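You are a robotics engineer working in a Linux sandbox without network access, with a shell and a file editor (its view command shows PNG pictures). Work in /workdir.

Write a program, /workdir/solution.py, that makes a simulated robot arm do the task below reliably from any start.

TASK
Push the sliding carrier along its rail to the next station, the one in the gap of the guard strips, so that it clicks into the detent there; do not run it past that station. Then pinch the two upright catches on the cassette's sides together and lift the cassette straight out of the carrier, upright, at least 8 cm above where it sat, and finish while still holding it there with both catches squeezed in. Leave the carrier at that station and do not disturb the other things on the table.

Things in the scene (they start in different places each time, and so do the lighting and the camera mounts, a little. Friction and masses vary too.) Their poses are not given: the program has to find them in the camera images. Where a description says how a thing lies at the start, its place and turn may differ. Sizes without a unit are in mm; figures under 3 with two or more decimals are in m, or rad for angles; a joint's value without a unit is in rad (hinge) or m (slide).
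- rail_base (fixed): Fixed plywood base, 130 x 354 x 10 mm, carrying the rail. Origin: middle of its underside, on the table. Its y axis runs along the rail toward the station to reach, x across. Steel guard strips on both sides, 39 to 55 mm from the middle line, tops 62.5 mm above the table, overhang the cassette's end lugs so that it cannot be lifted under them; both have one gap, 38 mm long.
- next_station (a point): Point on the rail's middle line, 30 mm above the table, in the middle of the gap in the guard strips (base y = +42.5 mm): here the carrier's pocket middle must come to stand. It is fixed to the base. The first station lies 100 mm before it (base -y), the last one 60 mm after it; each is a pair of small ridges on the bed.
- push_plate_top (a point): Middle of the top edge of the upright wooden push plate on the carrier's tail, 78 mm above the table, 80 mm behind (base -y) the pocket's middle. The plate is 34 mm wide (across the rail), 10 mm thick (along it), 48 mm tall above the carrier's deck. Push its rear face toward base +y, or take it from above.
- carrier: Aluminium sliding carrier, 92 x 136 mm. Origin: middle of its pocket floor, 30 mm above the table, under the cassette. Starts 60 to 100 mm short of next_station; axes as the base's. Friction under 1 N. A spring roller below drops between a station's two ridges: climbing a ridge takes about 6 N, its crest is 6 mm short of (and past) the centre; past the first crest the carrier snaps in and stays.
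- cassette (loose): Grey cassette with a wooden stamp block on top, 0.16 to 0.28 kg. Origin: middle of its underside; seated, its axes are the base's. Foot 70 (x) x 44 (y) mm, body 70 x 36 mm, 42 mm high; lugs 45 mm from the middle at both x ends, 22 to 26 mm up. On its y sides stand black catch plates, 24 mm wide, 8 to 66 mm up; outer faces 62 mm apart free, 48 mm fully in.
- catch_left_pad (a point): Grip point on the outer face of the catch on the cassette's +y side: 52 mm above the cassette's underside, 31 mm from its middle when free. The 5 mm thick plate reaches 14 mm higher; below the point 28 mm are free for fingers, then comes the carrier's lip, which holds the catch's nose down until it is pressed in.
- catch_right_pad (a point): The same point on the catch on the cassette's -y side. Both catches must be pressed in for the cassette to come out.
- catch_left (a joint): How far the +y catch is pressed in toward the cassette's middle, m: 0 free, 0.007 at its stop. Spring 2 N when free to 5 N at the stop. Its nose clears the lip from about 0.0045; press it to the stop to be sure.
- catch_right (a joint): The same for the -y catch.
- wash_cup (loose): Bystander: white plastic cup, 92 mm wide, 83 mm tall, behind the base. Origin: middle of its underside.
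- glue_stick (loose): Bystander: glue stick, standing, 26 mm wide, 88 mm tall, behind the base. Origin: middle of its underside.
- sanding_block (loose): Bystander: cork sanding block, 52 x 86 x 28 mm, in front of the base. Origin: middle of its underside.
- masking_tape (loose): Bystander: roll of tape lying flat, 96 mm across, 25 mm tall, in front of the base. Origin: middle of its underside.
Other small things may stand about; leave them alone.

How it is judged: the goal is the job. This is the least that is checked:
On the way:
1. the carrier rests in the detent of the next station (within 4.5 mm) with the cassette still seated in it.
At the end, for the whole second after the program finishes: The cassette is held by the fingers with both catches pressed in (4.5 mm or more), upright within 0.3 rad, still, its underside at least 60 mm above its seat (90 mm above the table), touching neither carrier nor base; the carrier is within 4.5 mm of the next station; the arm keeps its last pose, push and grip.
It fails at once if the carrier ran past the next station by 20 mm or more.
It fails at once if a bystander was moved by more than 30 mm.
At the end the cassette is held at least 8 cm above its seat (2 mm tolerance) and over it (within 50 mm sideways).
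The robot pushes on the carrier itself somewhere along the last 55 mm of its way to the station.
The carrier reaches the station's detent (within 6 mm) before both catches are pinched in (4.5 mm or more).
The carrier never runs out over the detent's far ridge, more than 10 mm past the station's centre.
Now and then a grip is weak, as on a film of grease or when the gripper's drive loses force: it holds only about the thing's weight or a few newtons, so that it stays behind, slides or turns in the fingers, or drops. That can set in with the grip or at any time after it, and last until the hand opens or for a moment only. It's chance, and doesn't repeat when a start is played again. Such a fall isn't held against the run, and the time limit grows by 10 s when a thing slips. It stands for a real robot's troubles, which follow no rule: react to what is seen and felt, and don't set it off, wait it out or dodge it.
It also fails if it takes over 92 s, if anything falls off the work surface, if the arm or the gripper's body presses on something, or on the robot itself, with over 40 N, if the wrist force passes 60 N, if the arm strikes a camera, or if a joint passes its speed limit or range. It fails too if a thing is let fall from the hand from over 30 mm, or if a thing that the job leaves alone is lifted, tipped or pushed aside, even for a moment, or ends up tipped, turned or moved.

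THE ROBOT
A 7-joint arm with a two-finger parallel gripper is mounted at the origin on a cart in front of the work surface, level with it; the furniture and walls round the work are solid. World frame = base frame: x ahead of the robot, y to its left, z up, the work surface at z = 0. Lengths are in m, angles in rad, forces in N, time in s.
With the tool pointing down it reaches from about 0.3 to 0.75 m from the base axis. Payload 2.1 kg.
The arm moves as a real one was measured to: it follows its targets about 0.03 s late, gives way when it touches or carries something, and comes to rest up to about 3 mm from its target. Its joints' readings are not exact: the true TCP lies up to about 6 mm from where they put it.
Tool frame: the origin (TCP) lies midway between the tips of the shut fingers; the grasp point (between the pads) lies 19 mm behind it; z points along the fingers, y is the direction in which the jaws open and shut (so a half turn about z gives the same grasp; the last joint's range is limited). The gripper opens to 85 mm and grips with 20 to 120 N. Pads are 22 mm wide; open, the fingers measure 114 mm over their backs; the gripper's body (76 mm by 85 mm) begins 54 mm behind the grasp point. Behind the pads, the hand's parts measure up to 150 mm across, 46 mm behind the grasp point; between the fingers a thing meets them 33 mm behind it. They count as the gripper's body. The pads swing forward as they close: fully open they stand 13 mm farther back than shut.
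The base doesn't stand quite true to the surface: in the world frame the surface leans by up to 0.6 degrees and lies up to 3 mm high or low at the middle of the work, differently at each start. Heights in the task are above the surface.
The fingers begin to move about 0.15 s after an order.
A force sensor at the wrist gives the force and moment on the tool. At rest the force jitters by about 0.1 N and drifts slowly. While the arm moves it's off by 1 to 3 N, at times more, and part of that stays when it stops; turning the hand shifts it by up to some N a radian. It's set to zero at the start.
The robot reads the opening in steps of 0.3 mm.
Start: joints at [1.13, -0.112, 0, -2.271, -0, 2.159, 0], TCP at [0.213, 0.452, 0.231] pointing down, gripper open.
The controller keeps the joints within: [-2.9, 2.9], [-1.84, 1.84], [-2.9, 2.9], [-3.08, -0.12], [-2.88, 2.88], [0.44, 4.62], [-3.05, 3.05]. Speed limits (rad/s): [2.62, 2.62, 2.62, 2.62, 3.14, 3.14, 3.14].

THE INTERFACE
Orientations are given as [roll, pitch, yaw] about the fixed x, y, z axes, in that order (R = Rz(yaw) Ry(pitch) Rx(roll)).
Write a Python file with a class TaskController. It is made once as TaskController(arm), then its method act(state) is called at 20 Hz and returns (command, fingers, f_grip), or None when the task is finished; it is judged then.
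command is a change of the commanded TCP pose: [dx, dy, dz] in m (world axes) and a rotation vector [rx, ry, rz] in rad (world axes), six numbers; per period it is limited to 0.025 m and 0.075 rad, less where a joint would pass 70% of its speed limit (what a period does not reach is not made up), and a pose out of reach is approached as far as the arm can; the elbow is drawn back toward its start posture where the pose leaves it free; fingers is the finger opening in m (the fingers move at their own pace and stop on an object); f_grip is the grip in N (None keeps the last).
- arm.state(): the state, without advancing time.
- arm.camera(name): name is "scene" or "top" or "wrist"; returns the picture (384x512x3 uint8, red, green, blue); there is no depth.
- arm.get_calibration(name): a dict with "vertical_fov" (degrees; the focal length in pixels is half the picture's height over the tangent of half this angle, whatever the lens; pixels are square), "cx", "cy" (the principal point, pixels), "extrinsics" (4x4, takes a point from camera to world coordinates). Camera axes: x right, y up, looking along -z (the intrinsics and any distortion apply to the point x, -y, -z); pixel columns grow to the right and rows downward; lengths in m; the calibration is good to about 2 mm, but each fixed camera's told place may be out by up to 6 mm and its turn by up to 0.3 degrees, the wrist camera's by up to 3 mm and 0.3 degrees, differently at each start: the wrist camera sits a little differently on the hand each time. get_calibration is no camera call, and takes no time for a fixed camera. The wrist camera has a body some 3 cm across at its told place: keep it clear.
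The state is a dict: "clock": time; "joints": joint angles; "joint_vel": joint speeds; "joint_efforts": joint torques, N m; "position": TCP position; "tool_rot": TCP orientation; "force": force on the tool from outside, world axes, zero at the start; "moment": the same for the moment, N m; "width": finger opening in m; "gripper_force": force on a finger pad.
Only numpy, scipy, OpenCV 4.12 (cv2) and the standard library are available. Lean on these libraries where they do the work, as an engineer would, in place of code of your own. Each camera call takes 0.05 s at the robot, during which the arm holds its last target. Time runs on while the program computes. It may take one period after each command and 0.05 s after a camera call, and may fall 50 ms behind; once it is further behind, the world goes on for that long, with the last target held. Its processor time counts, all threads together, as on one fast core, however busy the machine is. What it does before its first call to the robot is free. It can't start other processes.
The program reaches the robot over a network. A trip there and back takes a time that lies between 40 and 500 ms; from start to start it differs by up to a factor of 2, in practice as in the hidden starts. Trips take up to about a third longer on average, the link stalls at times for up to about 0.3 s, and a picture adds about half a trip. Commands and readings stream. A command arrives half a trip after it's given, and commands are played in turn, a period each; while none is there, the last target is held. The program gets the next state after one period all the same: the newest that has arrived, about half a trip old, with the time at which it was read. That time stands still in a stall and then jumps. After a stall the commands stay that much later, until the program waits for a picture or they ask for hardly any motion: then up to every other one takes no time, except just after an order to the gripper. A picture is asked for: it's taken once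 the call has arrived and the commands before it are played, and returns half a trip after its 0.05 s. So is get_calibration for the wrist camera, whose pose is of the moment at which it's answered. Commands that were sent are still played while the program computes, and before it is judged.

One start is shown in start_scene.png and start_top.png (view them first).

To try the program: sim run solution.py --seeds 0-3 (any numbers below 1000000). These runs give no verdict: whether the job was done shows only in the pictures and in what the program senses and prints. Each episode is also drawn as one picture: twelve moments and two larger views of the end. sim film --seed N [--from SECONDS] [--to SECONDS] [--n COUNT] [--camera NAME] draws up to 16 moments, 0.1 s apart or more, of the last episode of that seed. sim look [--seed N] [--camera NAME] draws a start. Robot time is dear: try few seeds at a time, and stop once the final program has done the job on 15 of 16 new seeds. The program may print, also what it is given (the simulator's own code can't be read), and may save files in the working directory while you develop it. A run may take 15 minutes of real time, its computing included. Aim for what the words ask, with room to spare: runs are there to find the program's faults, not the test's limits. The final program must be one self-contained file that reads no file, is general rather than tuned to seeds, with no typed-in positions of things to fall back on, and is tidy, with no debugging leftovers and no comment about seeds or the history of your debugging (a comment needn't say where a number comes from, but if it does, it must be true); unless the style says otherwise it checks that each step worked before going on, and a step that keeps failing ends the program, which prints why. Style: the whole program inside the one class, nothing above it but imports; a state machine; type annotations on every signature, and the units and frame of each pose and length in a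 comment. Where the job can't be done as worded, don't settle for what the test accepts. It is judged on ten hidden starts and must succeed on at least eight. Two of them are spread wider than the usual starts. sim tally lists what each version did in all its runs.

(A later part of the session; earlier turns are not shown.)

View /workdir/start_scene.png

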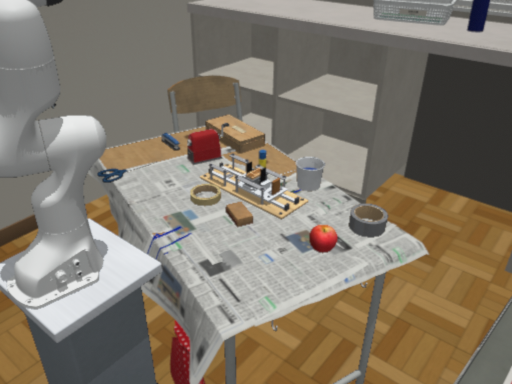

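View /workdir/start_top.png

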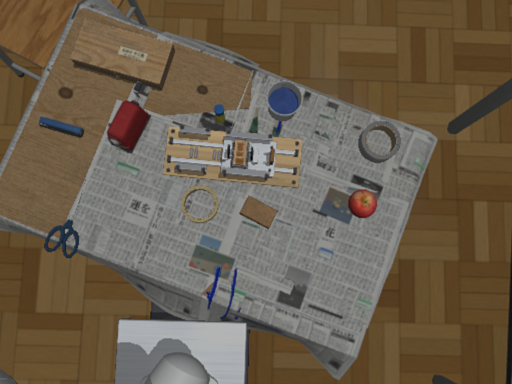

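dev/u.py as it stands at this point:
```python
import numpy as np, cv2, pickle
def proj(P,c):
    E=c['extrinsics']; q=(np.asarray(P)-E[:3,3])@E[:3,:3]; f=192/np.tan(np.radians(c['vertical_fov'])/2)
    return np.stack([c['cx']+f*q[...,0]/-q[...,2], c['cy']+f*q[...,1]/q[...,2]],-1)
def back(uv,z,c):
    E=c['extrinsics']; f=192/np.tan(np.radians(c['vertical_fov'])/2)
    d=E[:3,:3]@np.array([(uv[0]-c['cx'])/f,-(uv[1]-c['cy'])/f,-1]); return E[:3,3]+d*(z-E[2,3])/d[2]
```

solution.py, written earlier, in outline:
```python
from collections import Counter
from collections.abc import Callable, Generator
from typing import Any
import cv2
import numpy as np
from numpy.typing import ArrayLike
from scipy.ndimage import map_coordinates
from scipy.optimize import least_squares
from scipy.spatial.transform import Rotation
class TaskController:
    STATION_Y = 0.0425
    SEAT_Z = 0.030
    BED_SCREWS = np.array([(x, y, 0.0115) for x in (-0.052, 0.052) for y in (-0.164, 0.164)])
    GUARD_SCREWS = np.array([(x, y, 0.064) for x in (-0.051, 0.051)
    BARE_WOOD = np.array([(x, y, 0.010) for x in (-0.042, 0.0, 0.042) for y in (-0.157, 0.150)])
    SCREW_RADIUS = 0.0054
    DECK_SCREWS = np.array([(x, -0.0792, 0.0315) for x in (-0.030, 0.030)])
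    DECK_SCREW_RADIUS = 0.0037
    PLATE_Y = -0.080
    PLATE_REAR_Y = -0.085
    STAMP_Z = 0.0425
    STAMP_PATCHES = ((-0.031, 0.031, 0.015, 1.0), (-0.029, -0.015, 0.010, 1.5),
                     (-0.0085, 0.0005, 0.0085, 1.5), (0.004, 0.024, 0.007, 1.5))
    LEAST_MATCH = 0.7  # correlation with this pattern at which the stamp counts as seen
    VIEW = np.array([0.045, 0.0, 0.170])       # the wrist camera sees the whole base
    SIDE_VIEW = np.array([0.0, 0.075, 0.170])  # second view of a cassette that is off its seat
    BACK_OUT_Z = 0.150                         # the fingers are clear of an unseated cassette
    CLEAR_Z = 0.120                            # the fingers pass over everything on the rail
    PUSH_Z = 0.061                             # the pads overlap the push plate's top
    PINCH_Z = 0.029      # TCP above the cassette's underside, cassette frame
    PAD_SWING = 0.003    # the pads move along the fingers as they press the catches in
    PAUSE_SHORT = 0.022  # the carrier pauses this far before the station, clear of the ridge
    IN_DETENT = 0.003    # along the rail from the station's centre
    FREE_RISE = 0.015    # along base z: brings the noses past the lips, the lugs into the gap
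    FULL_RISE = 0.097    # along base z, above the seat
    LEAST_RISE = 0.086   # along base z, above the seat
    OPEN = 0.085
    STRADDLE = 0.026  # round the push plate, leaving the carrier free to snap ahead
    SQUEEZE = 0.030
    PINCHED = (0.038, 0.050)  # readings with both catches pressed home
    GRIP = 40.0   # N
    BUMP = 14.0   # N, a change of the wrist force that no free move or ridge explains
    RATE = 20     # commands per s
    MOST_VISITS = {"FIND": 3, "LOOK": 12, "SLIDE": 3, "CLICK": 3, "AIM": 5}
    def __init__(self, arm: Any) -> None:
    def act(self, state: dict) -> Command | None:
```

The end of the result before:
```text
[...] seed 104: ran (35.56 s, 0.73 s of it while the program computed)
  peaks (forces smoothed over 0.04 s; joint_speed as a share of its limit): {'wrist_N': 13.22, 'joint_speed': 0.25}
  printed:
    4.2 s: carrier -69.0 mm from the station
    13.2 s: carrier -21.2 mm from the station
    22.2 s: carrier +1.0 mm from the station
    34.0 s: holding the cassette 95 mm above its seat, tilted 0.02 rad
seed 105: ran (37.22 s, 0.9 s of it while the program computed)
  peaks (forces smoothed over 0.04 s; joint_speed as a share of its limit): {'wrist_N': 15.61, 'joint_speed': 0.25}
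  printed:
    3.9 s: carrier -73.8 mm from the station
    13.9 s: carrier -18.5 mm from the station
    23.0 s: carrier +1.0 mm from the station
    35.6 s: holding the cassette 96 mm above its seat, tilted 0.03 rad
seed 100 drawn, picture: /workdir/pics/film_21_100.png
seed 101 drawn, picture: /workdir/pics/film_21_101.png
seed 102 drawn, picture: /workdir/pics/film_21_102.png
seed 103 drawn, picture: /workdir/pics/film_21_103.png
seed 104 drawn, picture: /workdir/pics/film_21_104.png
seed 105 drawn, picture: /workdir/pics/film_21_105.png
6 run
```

```bash
cd /workdir; cat > dev/back.txt <<'E'

_B2=TaskController
class TaskController(_B2):
    done=False
    def _slide(s):
        if s.done: return (yield from super()._slide())
        s.done=True
        yield from s._straddle_plate()
        yield from s._guarded_move(s._pose((0,-.0575-.075-.013-.001,s.PUSH_Z)),.015,s._bumped)
        yield from s._move(s._pose((0,-.1375,s.PUSH_Z)),.02)
        yield from s._move(s._pose((0,-.1375,s.CLEAR_Z)),.08)
        return 'LOOK'
E
cat solution.py dev/wrap.txt dev/back.txt > dev/back.py; sim run dev/back.py --seeds 4,5 | grep -v -e 'cas 4' -e slip; sim film --seed 105 --from 17.6 --to 19.6 --n 16 --camera wrist
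```

```text
seed 4: ran (46.22 s, 0.88 s of it while the program computed)
  peaks (forces smoothed over 0.04 s; joint_speed as a share of its limit): {'wrist_N': 12.09, 'joint_speed': 0.28}
  printed:
    4.2 s: carrier -84.2 mm from the station
    13.7 s: carrier -99.5 mm from the station
    24.0 s: carrier -21.2 mm from the station
    33.0 s: carrier +1.0 mm from the station
       cas 3 0.97 [-0.6 44.  30.6] [0. 0. 0.] w 26.1 g 0 F [0. 0. 0.] bias -0.7
    44.6 s: holding the cassette 97 mm above its seat, tilted 0.04 rad
    log 776d4c
seed 5: ran (44.56 s, 0.85 s of it while the program computed)
  peaks (forces smoothed over 0.04 s; joint_speed as a share of its limit): {'wrist_N': 12.75, 'joint_speed': 0.28}
  printed:
    4.5 s: carrier -84.0 mm from the station
    13.8 s: carrier -99.2 mm from the station
    23.8 s: carrier -19.8 mm from the station
    32.2 s: carrier +1.0 mm from the station
       cas 3 0.978 [ 0.1 44.1 30. ] [-0.  0. -0.] w 26.1 g 0 F [0. 0. 0.] bias -2.3
    43.1 s: holding the cassette 97 mm above its seat, tilted 0.05 rad
    log 4f7c1e
seed 4 drawn, picture: /workdir/pics/film_23_4.png
seed 5 drawn, picture: /workdir/pics/film_23_5.png
2 run
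picture: /workdir/pics/part_0_105.png
```

View /workdir/pics/part_0_105.png

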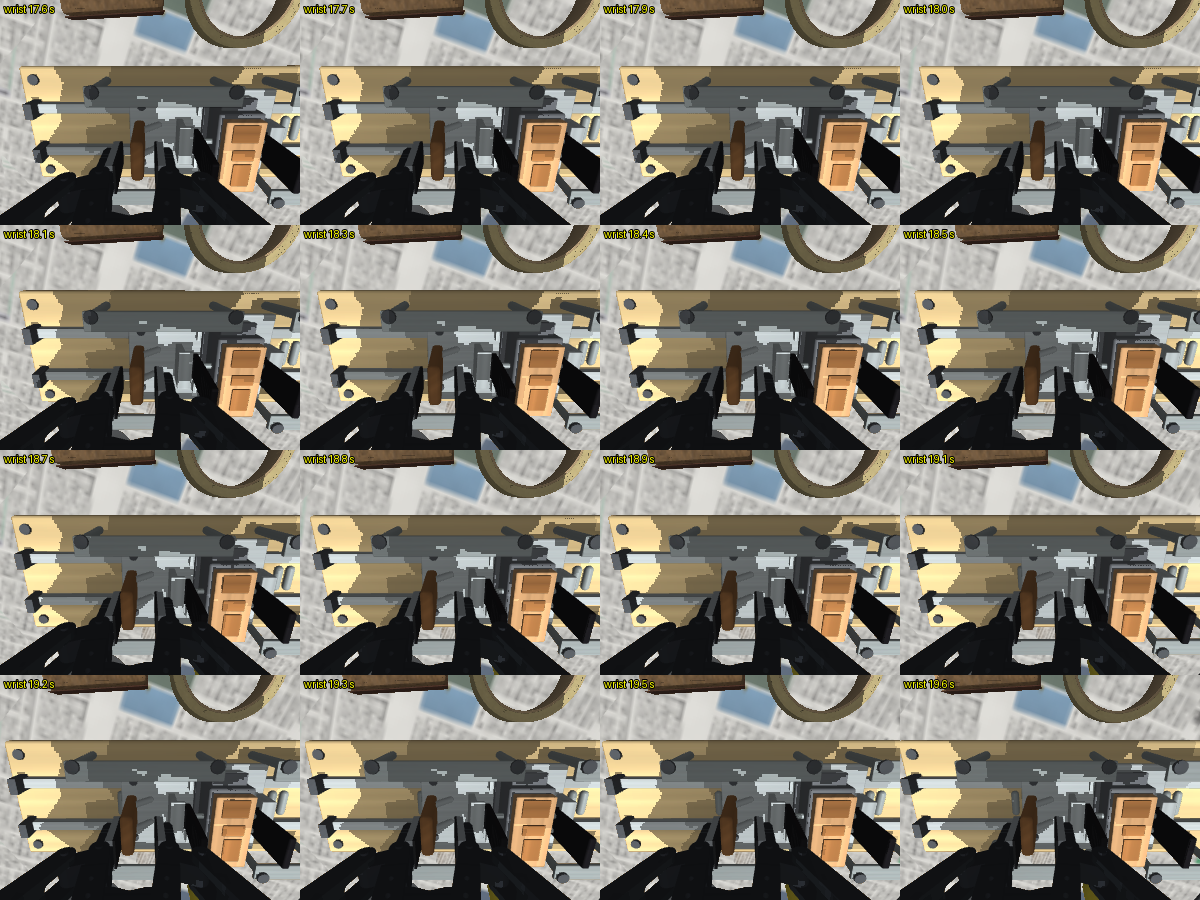

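```bash
cd /workdir; p=$(sim film --seed 105 --from 19.6 --to 20.7 --n 12 --camera wrist | awk '{print $NF}'); cp $p dev/m.png; sim run solution.py --seeds 106-110 | grep -v drawn; sim run solution.py --seeds 111-115
```

View /workdir/dev/m.png

```text
seed 106: ran (32.77 s, 0.86 s of it while the program computed)
  peaks (forces smoothed over 0.04 s; joint_speed as a share of its limit): {'wrist_N': 14.3, 'joint_speed': 0.29}
  printed:
    4.4 s: carrier -60.3 mm from the station
    12.6 s: carrier -21.0 mm from the station
    21.2 s: carrier +0.8 mm from the station
    31.3 s: holding the cassette 89 mm above its seat, tilted 0.02 rad
seed 107: ran (37.02 s, 0.79 s of it while the program computed)
  peaks (forces smoothed over 0.04 s; joint_speed as a share of its limit): {'wrist_N': 11.26, 'joint_speed': 0.29}
  printed:
    4.5 s: carrier -75.5 mm from the station
    14.0 s: carrier -20.7 mm from the station
    23.1 s: carrier +1.0 mm from the station
    35.4 s: holding the cassette 96 mm above its seat, tilted 0.02 rad
seed 108: ran (34.94 s, 0.66 s of it while the program computed)
  peaks (forces smoothed over 0.04 s; joint_speed as a share of its limit): {'wrist_N': 12.18, 'joint_speed': 0.26}
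  printed:
    4.2 s: carrier -74.5 mm from the station
    13.4 s: carrier -21.0 mm from the station
    22.1 s: carrier +1.0 mm from the station
    33.4 s: holding the cassette 95 mm above its seat, tilted 0.02 rad
seed 109: ran (36.63 s, 0.78 s of it while the program computed)
  peaks (forces smoothed over 0.04 s; joint_speed as a share of its limit): {'wrist_N': 14.71, 'joint_speed': 0.27}
  printed:
    4.4 s: carrier -86.0 mm from the station
    14.4 s: carrier -18.0 mm from the station
    23.2 s: carrier +1.0 mm from the station
    35.1 s: holding the cassette 95 mm above its seat, tilted 0.03 rad
seed 110: ran (36.81 s, 0.77 s of it while the program computed)
  peaks (forces smoothed over 0.04 s; joint_speed as a share of its limit): {'wrist_N': 12.46, 'joint_speed': 0.28}
  printed:
    4.5 s: carrier -64.2 mm from the station
    13.5 s: carrier -21.2 mm from the station
    22.8 s: carrier +1.0 mm from the station
    35.1 s: holding the cassette 95 mm above its seat, tilted 0.02 rad
5 run
seed 111: ran (34.74 s, 0.78 s of it while the program computed)
  peaks (forces smoothed over 0.04 s; joint_speed as a share of its limit): {'wrist_N': 12.73, 'joint_speed': 0.28}
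  printed:
    4.3 s: carrier -73.3 mm from the station
    13.5 s: carrier -20.5 mm from the station
    22.1 s: carrier +1.0 mm from the station
    33.2 s: holding the cassette 97 mm above its seat, tilted 0.03 rad
seed 112: ran (37.98 s, 0.77 s of it while the program computed)
  peaks (forces smoothed over 0.04 s; joint_speed as a share of its limit): {'wrist_N': 13.32, 'joint_speed': 0.24}
  printed:
    4.4 s: carrier -79.5 mm from the station
    14.3 s: carrier -19.5 mm from the station
    23.5 s: carrier +1.0 mm from the station
    36.4 s: holding the cassette 96 mm above its seat, tilted 0.03 rad
seed 113: ran (33.67 s, 0.73 s of it while the program computed)
  peaks (forces smoothed over 0.04 s; joint_speed as a share of its limit): {'wrist_N': 12.35, 'joint_speed': 0.27}
  printed:
    4.4 s: carrier -59.3 mm from the station
    12.8 s: carrier -20.3 mm from the station
    21.5 s: carrier +1.0 mm from the station
    32.2 s: holding the cassette 97 mm above its seat, tilted 0.05 rad
seed 114: ran (35.91 s, 0.77 s of it while the program computed)
  peaks (forces smoothed over 0.04 s; joint_speed as a share of its limit): {'wrist_N': 14.12, 'joint_speed': 0.33}
  printed:
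    4.0 s: carrier -73.5 mm from the station
    13.3 s: carrier -21.5 mm from the station
    22.4 s: carrier +1.0 mm from the station
    34.3 s: holding the cassette 97 mm above its seat, tilted 0.03 rad
seed 115: ran (33.22 s, 0.66 s of it while the program computed)
  peaks (forces smoothed over 0.04 s; joint_speed as a share of its limit): {'wrist_N': 11.93, 'joint_speed': 0.3}
  printed:
    4.1 s: carrier -83.5 mm from the station
    13.4 s: carrier -21.2 mm from the station
    21.8 s: carrier +1.0 mm from the station
    31.8 s: holding the cassette 95 mm above its seat, tilted 0.00 rad
seed 111 drawn, picture: /workdir/pics/film_33_111.png
seed 112 drawn, picture: /workdir/pics/film_33_112.png
seed 113 drawn, picture: /workdir/pics/film_33_113.png
seed 114 drawn, picture: /workdir/pics/film_33_114.png
seed 115 drawn, picture: /workdir/pics/film_33_115.png
5 run
```

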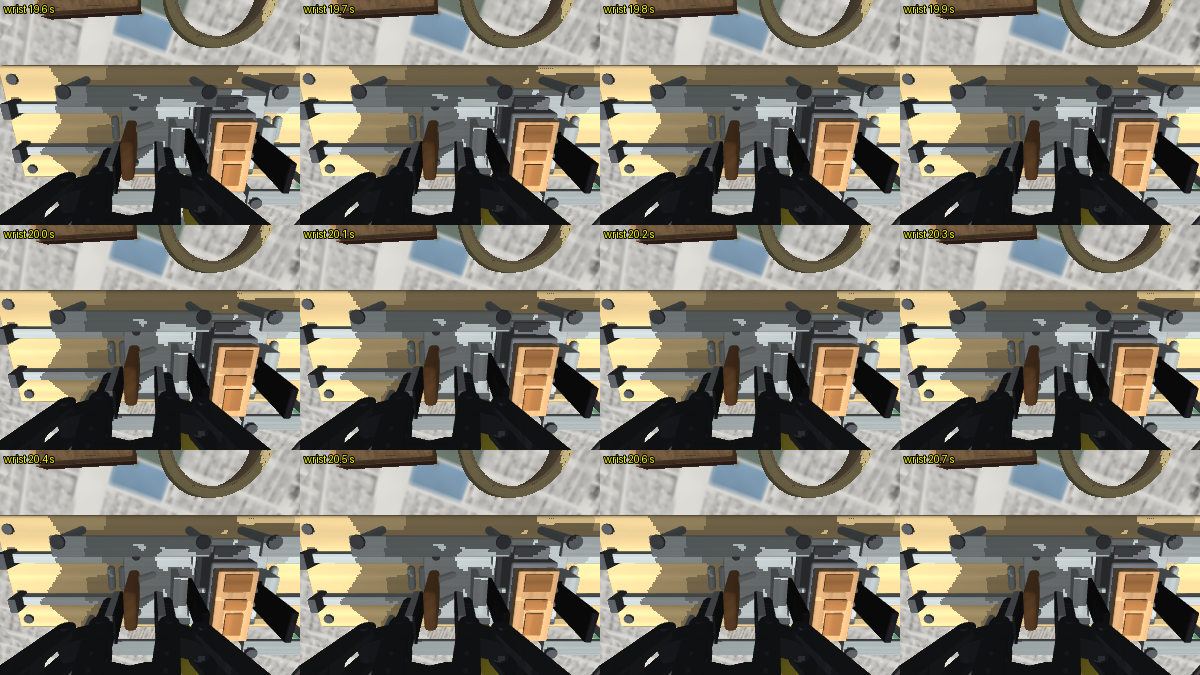

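```bash
cd /workdir; p=$(sim film --seed 106 --from 24 --to 32.7 --n 12 --camera wrist | awk '{print $NF}'); cp $p dev/p.png
for s in $(seq 100 115); do p=$(sim film --seed $s --n 2 --camera top | awk '{print $NF}'); cp $p dev/se_$s.png; done
cat > dev/t5.py <<'E'
import sys;sys.path.insert(0,'.')
from u import *
o=[]
for s in range(100,116):
    a=cv2.imread(f'dev/se_{s}.png'); w=a.shape[0]*4//3; x,y=a[:,:w],a[:,w:2*w]
    y=y.copy(); y[cv2.absdiff(x,y).max(2)>25,2]=255; o.append(cv2.resize(y,(400,300)))
cv2.imwrite('dev/m.png',np.vstack([np.hstack(o[i:i+4]) for i in range(0,16,4)]))
from solution import TaskController as T
L,S,B=pickle.load(open('dev/log/5931e1.pkl','rb'))
class A:
    def __init__(s,i,blank=False): s.s=S[i][0]; s.b=blank
    def camera(s,n): return s.s['picture']*(0 if s.b else 1)
    def get_calibration(s,n): return s.s
def run(name,i,blank=False,**k):
    t=T(A(i,blank)); t.base=B; t.tool=t._pose((0,0,0),(np.pi,0,0)); t.now=dict(S[i][1],**k); t.goal=t._tool_pose(); t.home=t._pose((.2,.45,.23),(np.pi,0,0))
    t.carrier_y=.0435; t.pick=t._pose((0,.042,.062)); t.held=t._up(-.032); g=getattr(t,name)()
    try:
        while 1: next(g)
    except StopIteration as e: print(name,i,blank,k,'->',e.value,t.goal[:3,3].round(3))
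run('_lift',7,width=.03,gripper_force=0); run('_lift',7,width=.0624,gripper_force=0); run('_lift',6,True); run('_lift',6,width=.056,gripper_force=3)
run('_put_back',-1); run('_release',5); run('_look',8,True); run('_aim',8,True)
E
python3 dev/t5.py; sim tally; awk 'length>100' solution.py; rm -rf __pycache__; sed -n 80,290p solution.py
```

View /workdir/dev/m.png

View /workdir/dev/p.png

```text
32.7 s: the cassette slipped out of the fingers
_lift 7 False {'width': 0.03, 'gripper_force': 0} -> RELEASE [ 0.554 -0.172  0.162]
32.7 s: the cassette slipped out of the fingers
_lift 7 False {'width': 0.0624, 'gripper_force': 0} -> RELEASE [ 0.554 -0.172  0.162]
30.1 s: the cassette is felt but not seen in the hand
_lift 6 True {} -> PUT_BACK [ 0.553 -0.172  0.081]
30.1 s: the grip gave way or the cassette snagged
_lift 6 False {'width': 0.056, 'gripper_force': 3} -> PUT_BACK [ 0.553 -0.173  0.079]
_put_back -1 False {} -> RELEASE [ 0.553 -0.172  0.066]
_release 5 False {} -> LOOK [ 0.554 -0.172  0.154]
37.0 s: the wrist camera cannot make out the rail base
_look 8 True {} -> FIND [0.2  0.45 0.23]
37.0 s: the cassette is not to be seen face up near its seat
_aim 8 True {} -> LOOK [ 0.556 -0.139  0.174]
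version 1, dev/probe0.py: 2 runs, on seeds 0-1; peak wrist force 0 N, highest fall 0 mm, largest shift of a thing to be left alone 0 mm
version 2, dev/probe1.py: 1 runs, on seeds 0; peak wrist force 2 N, highest fall 0 mm, largest shift of a thing to be left alone 0 mm
version 3, dev/logged.py: 1 runs, on seeds 0; peak wrist force 15 N, highest fall 0 mm, largest shift of a thing to be left alone 0 mm
version 4, dev/logged.py: 4 runs, on seeds 1-4; peak wrist force 14 N, highest fall 0 mm, largest shift of a thing to be left alone 0 mm
version 5, dev/logged.py: 4 runs, on seeds 3,5-7; peak wrist force 13 N, highest fall 0 mm, largest shift of a thing to be left alone 0 mm
version 6, dev/drop.py: 3 runs, on seeds 3,5-6; peak wrist force 13 N, highest fall 58 mm, largest shift of a thing to be left alone 0 mm
version 7, solution.py as it stands: 16 runs, on seeds 100-115; peak wrist force 16 N, highest fall 0 mm, largest shift of a thing to be left alone 0 mm
version 8, dev/back.py: 2 runs, on seeds 4-5; peak wrist force 13 N, highest fall 0 mm, largest shift of a thing to be left alone 0 mm
    MOST_VISITS = {"FIND": 3, "LOOK": 12, "SLIDE": 3, "CLICK": 3, "AIM": 5}

    def __init__(self, arm: Any) -> None:
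        cv2.setNumThreads(1)
        self.arm = arm
        self.now: dict = {}            # newest robot state
        self.home = np.eye(4)          # starting tool pose, world; leaves the top view clear
        self.goal = np.eye(4)          # commanded tool pose, world
        self.fingers = self.OPEN       # commanded opening, m
        self.rest_force = np.zeros(3)  # wrist force with a free, empty hand: N, world
        self.tool = np.eye(4)          # tool pose in the hand frame
        self.base = np.eye(4)          # base pose, world
        self.carrier_y = 0.0           # pocket's middle: m, base frame
        self.felt_y: float | None = None  # the same, as told by the pushing pad
        self.bias = 0.0                # felt minus seen: m, along base y
        self.rest = np.eye(4)          # cassette pose where it is picked up, base frame
        self.seated = True             # whether that is its seat
        self.pick = np.eye(4)          # hand pose when pinched, base frame
        self.held = np.eye(4)          # cassette pose when pinched, hand frame
        self.slip = np.eye(4)          # the cassette's motion since then, hand frame
        self.failed_looks = 0
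        self.trouble = ""              # the latest thing that went wrong
        self.machine = self._run()

    def act(self, state: dict) -> Command | None:
        self.now = state
        return next(self.machine, None)

    # ------------------------------------------------------------------ states

    def _run(self) -> Generator[Command, None, None]:
        states = {"FIND": self._find, "LOOK": self._look, "SLIDE": self._slide,
                  "CLICK": self._click, "AIM": self._aim, "PINCH": self._pinch,
                  "LIFT": self._lift, "PUT_BACK": self._put_back, "RELEASE": self._release}
        self.home, self.goal = self._tool_pose(), self._tool_pose()
        visits: Counter[str] = Counter()
        name = "FIND"
        while name in states:
            visits[name] += 1
            if visits[name] > self.MOST_VISITS.get(name, np.inf):
                break
            name = yield from states[name]()
        if name != "DONE":
            print(f"Giving up at {name}: {self.trouble or 'the step makes no progress'}")

    def _setback(self, trouble: str, next_state: str) -> str:
        self.trouble = trouble
        print(f"{self.now['clock']:.1f} s: {trouble}")
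        return next_state

    def _find(self) -> State:
        """Find the base in the top picture and bring the hand above it."""
        reach = self._pose((0.525, 0.0, 0.0))  # middle of the arm's reach, world
        self.base, score = self._search_base(self._shoot("top"), reach, (0.38, 0.60), 0.002,
                                             np.radians(np.arange(0.0, 360.0, 1.5)))
        if score < 4.8:
            yield from self._settle()
            return self._setback("the rail base is not to be seen from above", "FIND")
        # Of the two equal grasps, take the one with the camera on the robot's side.
        self.tool = self._pose((0, 0, 0), (np.pi, 0, 0) if self.base[0, 0] > 0 else (0, np.pi, 0))
        self.fingers = self.STRADDLE
        yield from self._move(self._pose(self.VIEW + (0.0, 0.0, 0.05)), 0.3)
        return "LOOK"

    def _look(self) -> State:
        """Measure base and carrier with the wrist camera and choose the next step."""
        # Each failed look shifts the viewpoint (m, base frame), and with it the shadows.
        view = self.VIEW + min(self.failed_looks, 3) * np.array([0.0, -0.010, 0.020])
        yield from self._move(self._pose(view), 0.12)
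        yield from self._settle()
        if np.linalg.norm(self.now["position"] - self.goal[:3, 3]) > 0.005:  # m, world
            self.goal = self._tool_pose()  # the arm does not make up steps that it cut short
        self.rest_force = self.now["force"]
        shot = self._shoot("wrist")
        base = self._fit_base(shot, self.base)
        if base is None:
            rough, _ = self._search_base(shot, self.base, (0.11, 0.22), 0.001,
                                         np.radians(np.arange(-5.0, 5.1, 0.5)))
            base = self._fit_base(shot, rough)
        if base is None:
            self.failed_looks += 1
            yield from self._move(np.linalg.inv(self.base) @ self.home @ self.tool.T, 0.3)
            return self._setback("the wrist camera cannot make out the rail base", "FIND")
        self.base = base
        carrier_y = self._find_carrier(shot, base)
        if carrier_y is None:
            self.failed_looks += 1
            return self._setback("the wrist camera cannot make out the carrier", "LOOK")
        self.carrier_y = carrier_y
        # Touch against sight gives the camera's mounting error, unless the carrier rolled on.
        if self.felt_y is not None and abs(self.felt_y - carrier_y) < 0.006:
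            self.bias = self.felt_y - carrier_y
        self.felt_y = None

        short = self.STATION_Y - carrier_y  # m, along the rail
        print(f"{self.now['clock']:.1f} s: carrier {-1000 * short:+.1f} mm from the station")
        if short < -self.IN_DETENT:
            return self._setback("the carrier stands past the station", "FAILED")
        if short <= self.IN_DETENT:
            return "AIM"
        return "SLIDE" if short > self.PAUSE_SHORT + 0.012 else "CLICK"

    def _slide(self) -> State:
        """Push the carrier to just before the ridge and note where the pad feels it."""
        pushed = ((yield from self._straddle_plate())
                  and (yield from self._push_to(self.STATION_Y - self.PAUSE_SHORT, 0.028)))
        self.felt_y = self._felt_carrier() if pushed else None
        yield from self._leave_plate()
        return "LOOK" if pushed else self._setback("the hand or the carrier is blocked", "LOOK")

    def _click(self) -> State:
        """Push the carrier over the ridge; if the arm gives way instead, lean in a bit more."""
        clicked = False
        if (yield from self._straddle_plate()):
            for lean in (-0.001, 0.001, 0.003, 0.005):  # m, along the rail from the station
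                if not (yield from self._push_to(self.STATION_Y + lean, 0.012)):
                    break
                clicked = self._felt_carrier() - self.bias > self.STATION_Y - 0.004  # m, base y
                if clicked:
                    break
        yield from self._leave_plate()
        return "LOOK" if clicked else self._setback("the carrier did not click in", "LOOK")

    def _aim(self) -> State:
        """Check that the cassette is in its seat, or else find how it lies."""
        self.fingers = self.OPEN
        seat = self._pose((0.0, self.carrier_y, self.SEAT_Z))  # base frame
        shots = [self._shoot("wrist")]
        offset, match = self._fit_cassette(shots, self.base @ seat, (0, 1, 2))
        self.seated = match > self.LEAST_MATCH and np.linalg.norm(offset[:3, 3]) < 0.005  # m
        if self.seated:
            self.rest = seat
            return "PINCH"
        yield from self._move(self._pose(self.SIDE_VIEW), 0.12)
        yield from self._settle()
        shots.append(self._shoot("wrist"))
        rest = self._search_cassette(shots)
        if rest is None:
            self.failed_looks += 1
            return self._setback("the cassette is not to be seen face up near its seat", "LOOK")
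        if self._tilt(rest) > 0.75:  # rad
            return self._setback("the cassette lies too tilted to be pinched", "FAILED")
        self.rest = rest
        return "PINCH"

    def _pinch(self) -> State:
        """Come down round the catches and press them in."""
        # Hand poses: m, base frame.
        grasp = self._pose((0.0, self.bias, 0.0)) @ self.rest @ self._up(self.PINCH_Z)
        self.pick = grasp @ self._up(self.PAD_SWING)
        above = grasp @ self._up(0.055)
        yield from self._move(above, 0.1)
        yield from self._settle()
        if not (yield from self._guarded_move(grasp, 0.045, self._bumped)):
            return self._setback("the fingers met something above the catches", "RELEASE")
        self.fingers = self.SQUEEZE
        yield from self._move(self.pick, 0.005)
        yield from self._settle()
        if not self._pinched():
            return self._setback("the catches are not pressed home", "RELEASE")
        self.held = self._up(-self.PINCH_Z - self.PAD_SWING)
        offset = self._measure_slip(self._shoot("wrist"))
        if offset is None:
            return self._setback("the cassette is not between the fingers", "RELEASE")
        self.held, self.slip = offset @ self.held, np.eye(4)
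        return "LIFT"

    def _lift(self) -> State:
        """Draw the cassette free, then raise it, checking the hold after each leg."""
        # Hand poses (base frame) with their speeds (m/s).
        top = self._pose((0.0, self.carrier_y + self.bias,
                          self.SEAT_Z + self.PINCH_Z + self.PAD_SWING + self.FULL_RISE))
        legs = [(self._up(self.FREE_RISE) @ self.pick, 0.02), (top, 0.06)]
        if not self.seated:
            legs.insert(1, (self._up(3 * self.FREE_RISE) @ self.pick, 0.04))
        for pose, speed in legs:
            smooth = yield from self._guarded_move(pose, speed, self._hold_disturbed)
            shot = self._shoot("wrist")
            slip = self._measure_slip(shot)
            if self._empty():
                return self._setback("the cassette slipped out of the fingers", "RELEASE")
            if slip is None:
                return self._setback("the cassette is felt but not seen in the hand", "PUT_BACK")
            self.slip = slip
            if np.linalg.norm(slip[:3, 3]) > 0.003 or self._tilt(slip) > 0.08:  # m, rad
                return self._setback("the cassette slid in the fingers", "PUT_BACK")
            if not smooth:
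                return self._setback("the grip gave way or the cassette snagged", "PUT_BACK")

        cassette = self._hand_pose() @ self.slip @ self.held  # base frame
        rise = cassette[2, 3] - self.SEAT_Z  # m
        if rise < self.LEAST_RISE or self._tilt(cassette) > 0.2:  # rad
            return self._setback("the cassette hangs low or askew", "PUT_BACK")
        carrier_y = self._find_carrier(shot, self.base)
        if carrier_y is not None and abs(carrier_y - self.STATION_Y) > 0.004:  # m, base y
            return self._setback("the carrier left the station", "PUT_BACK")
        yield self._command(np.zeros(6))
        if not self._pinched():
            return self._setback("the grip gave way", "PUT_BACK")
        print(f"{self.now['clock']:.1f} s: holding the cassette {1000 * rise:.0f} mm above its "
              f"seat, tilted {self._tilt(cassette):.2f} rad")
        return "DONE"

    def _put_back(self) -> State:
        """Set the cassette down where it was picked up, allowing for how it has slipped."""
        yield from self._guarded_move(self.pick @ np.linalg.inv(self.slip), 0.06, self._landed)
        return "RELEASE"

    def _release(self) -> State:
        """Open the hand and back it out along the fingers."""
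        self.fingers = self.OPEN
```

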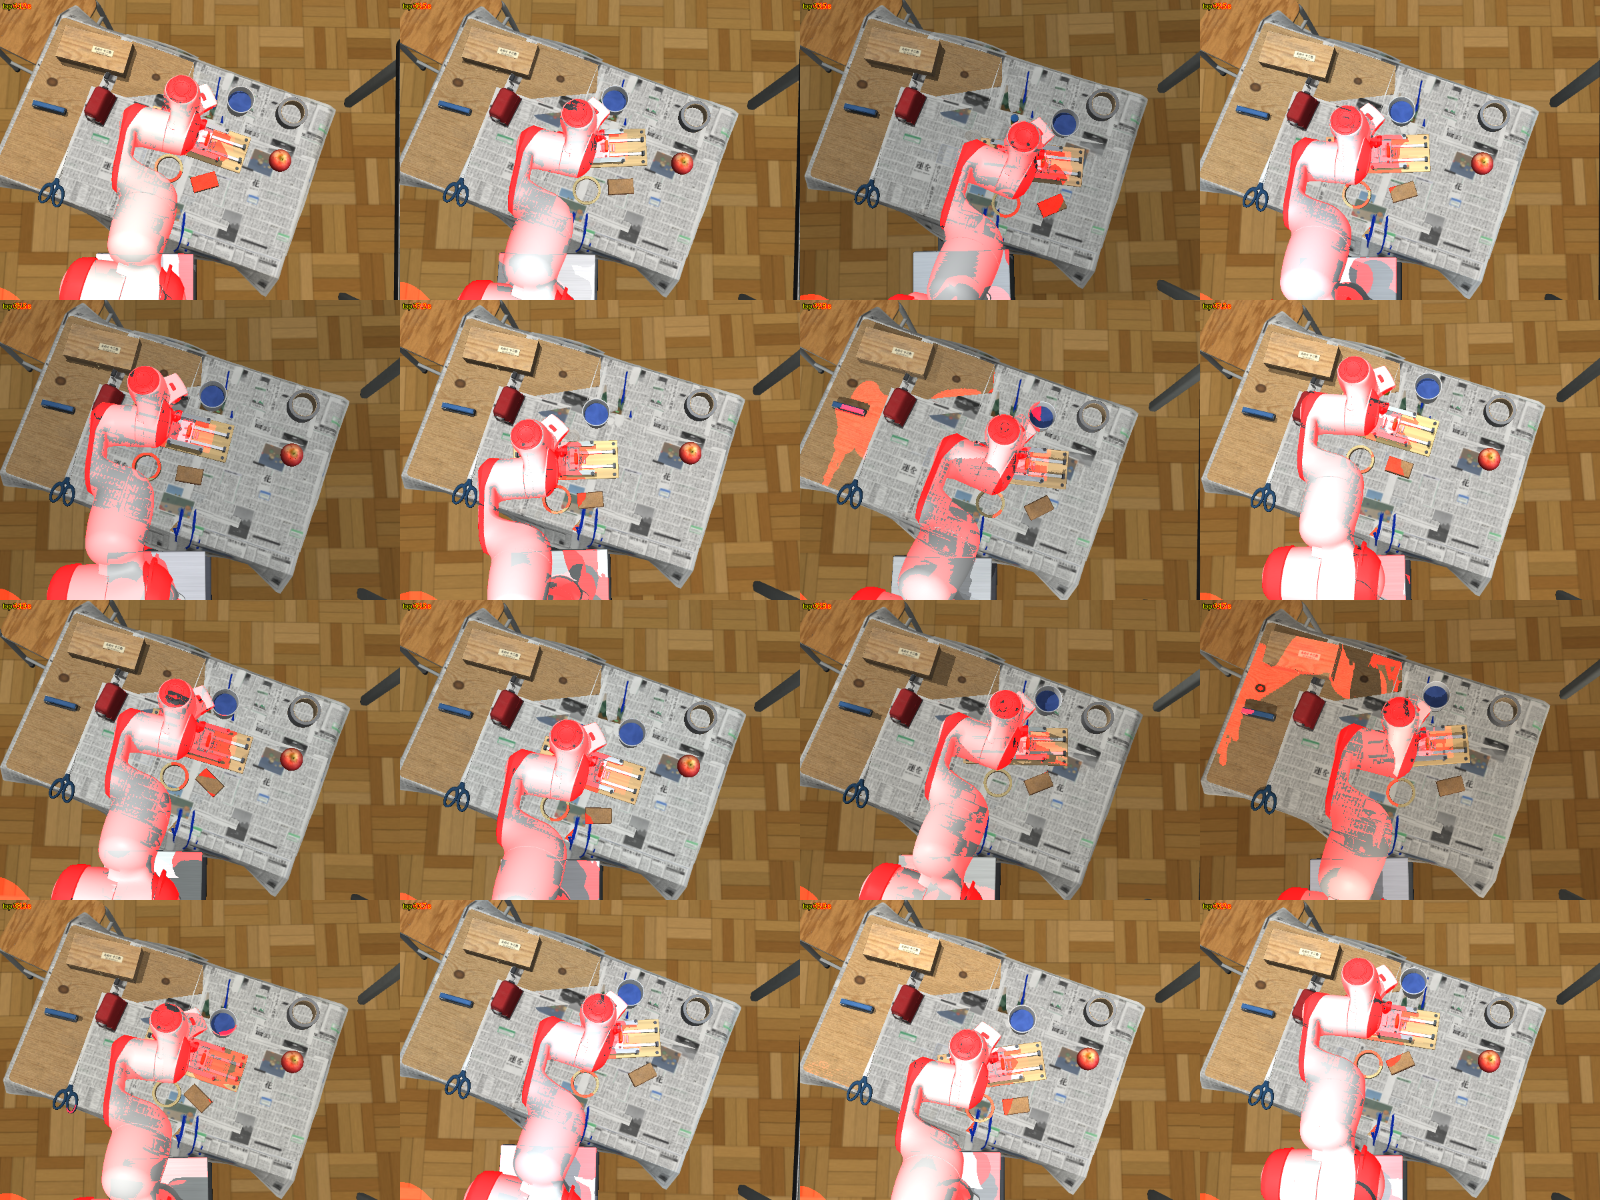

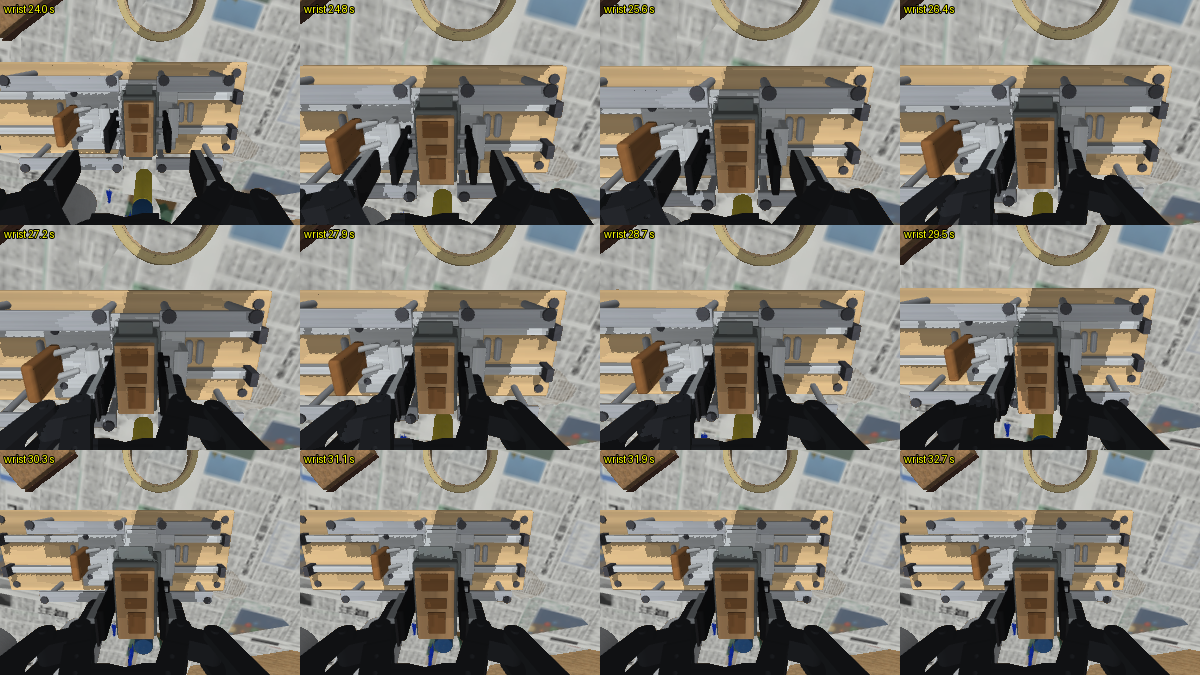

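```bash
cd /workdir; for s in $(seq 100 115); do p=$(sim film --seed $s --n 2 --camera wrist | awk '{print $NF}'); cp $p dev/se_$s.png; done; python3 -c "
import cv2,numpy as np
o=[]
for s in range(100,116):
    a=cv2.imread(f'dev/se_{s}.png'); w=a.shape[0]*4//3; o.append(cv2.resize(a[:,w:2*w],(400,300)))
cv2.imwrite('dev/m.png',np.vstack([np.hstack(o[i:i+4]) for i in range(0,16,4)]))"
```

View /workdir/dev/m.png

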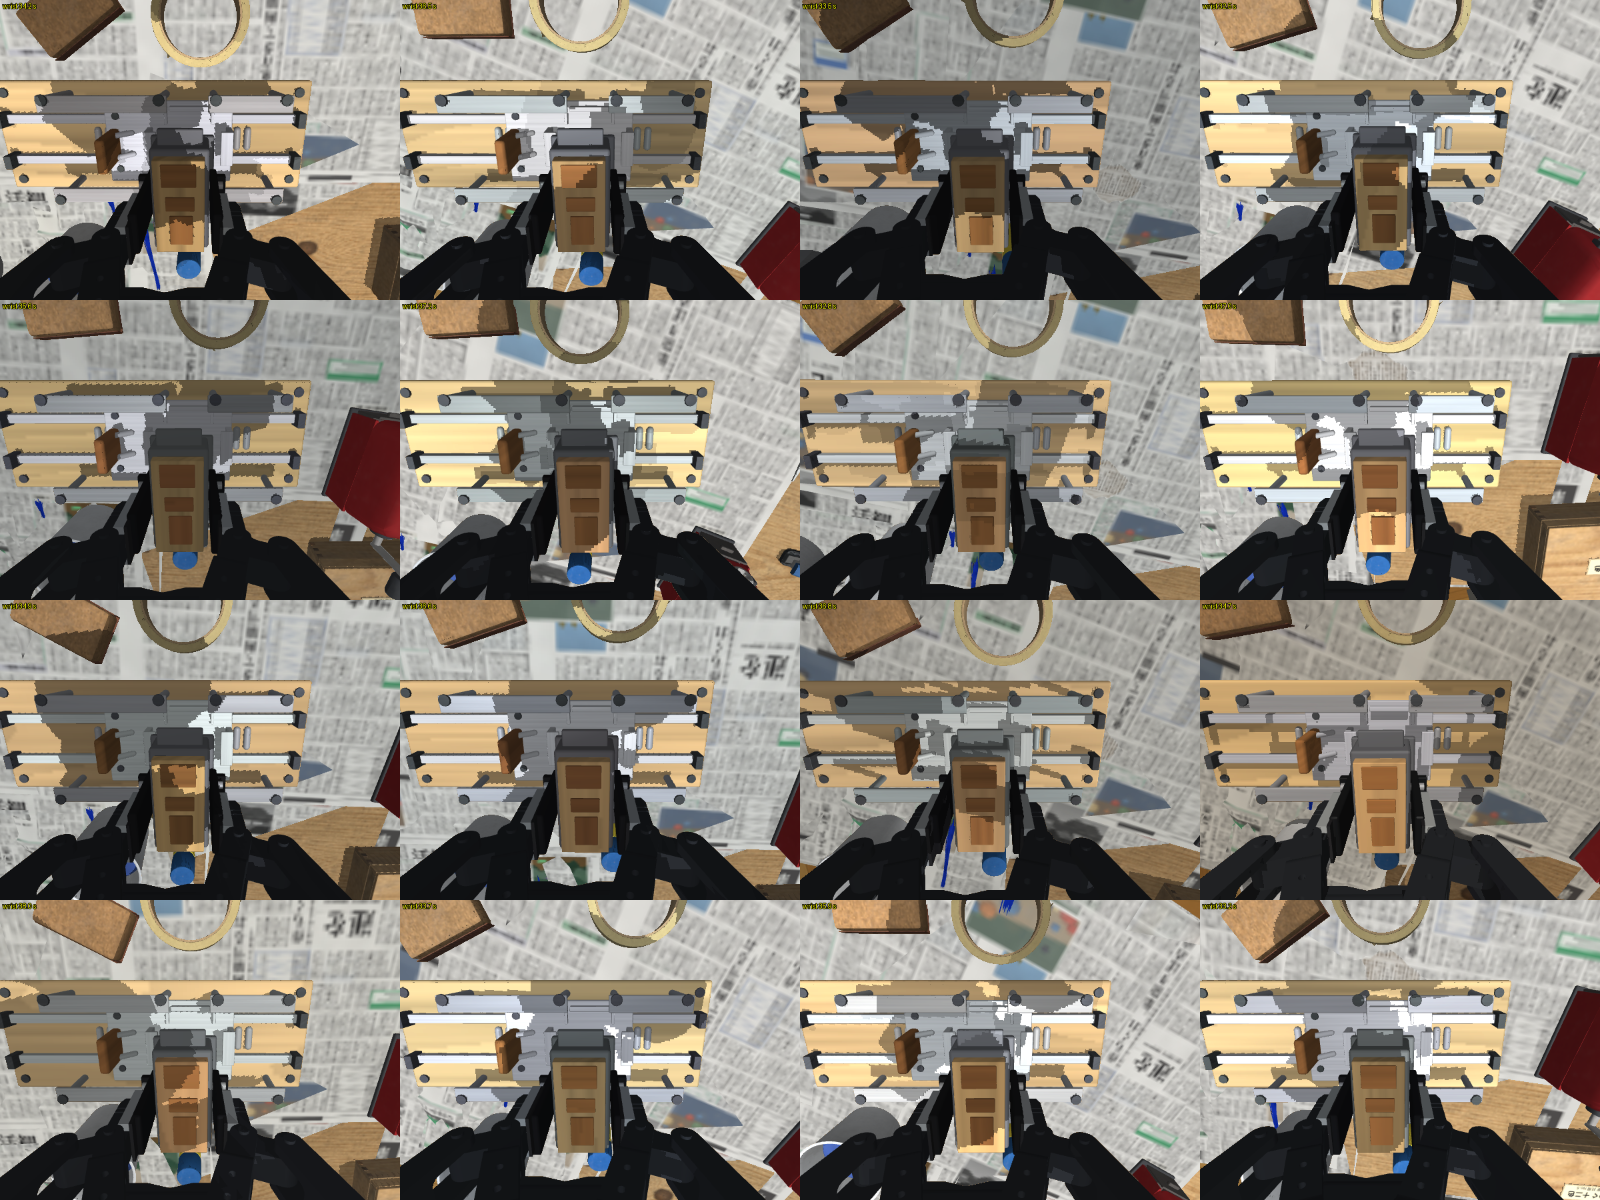

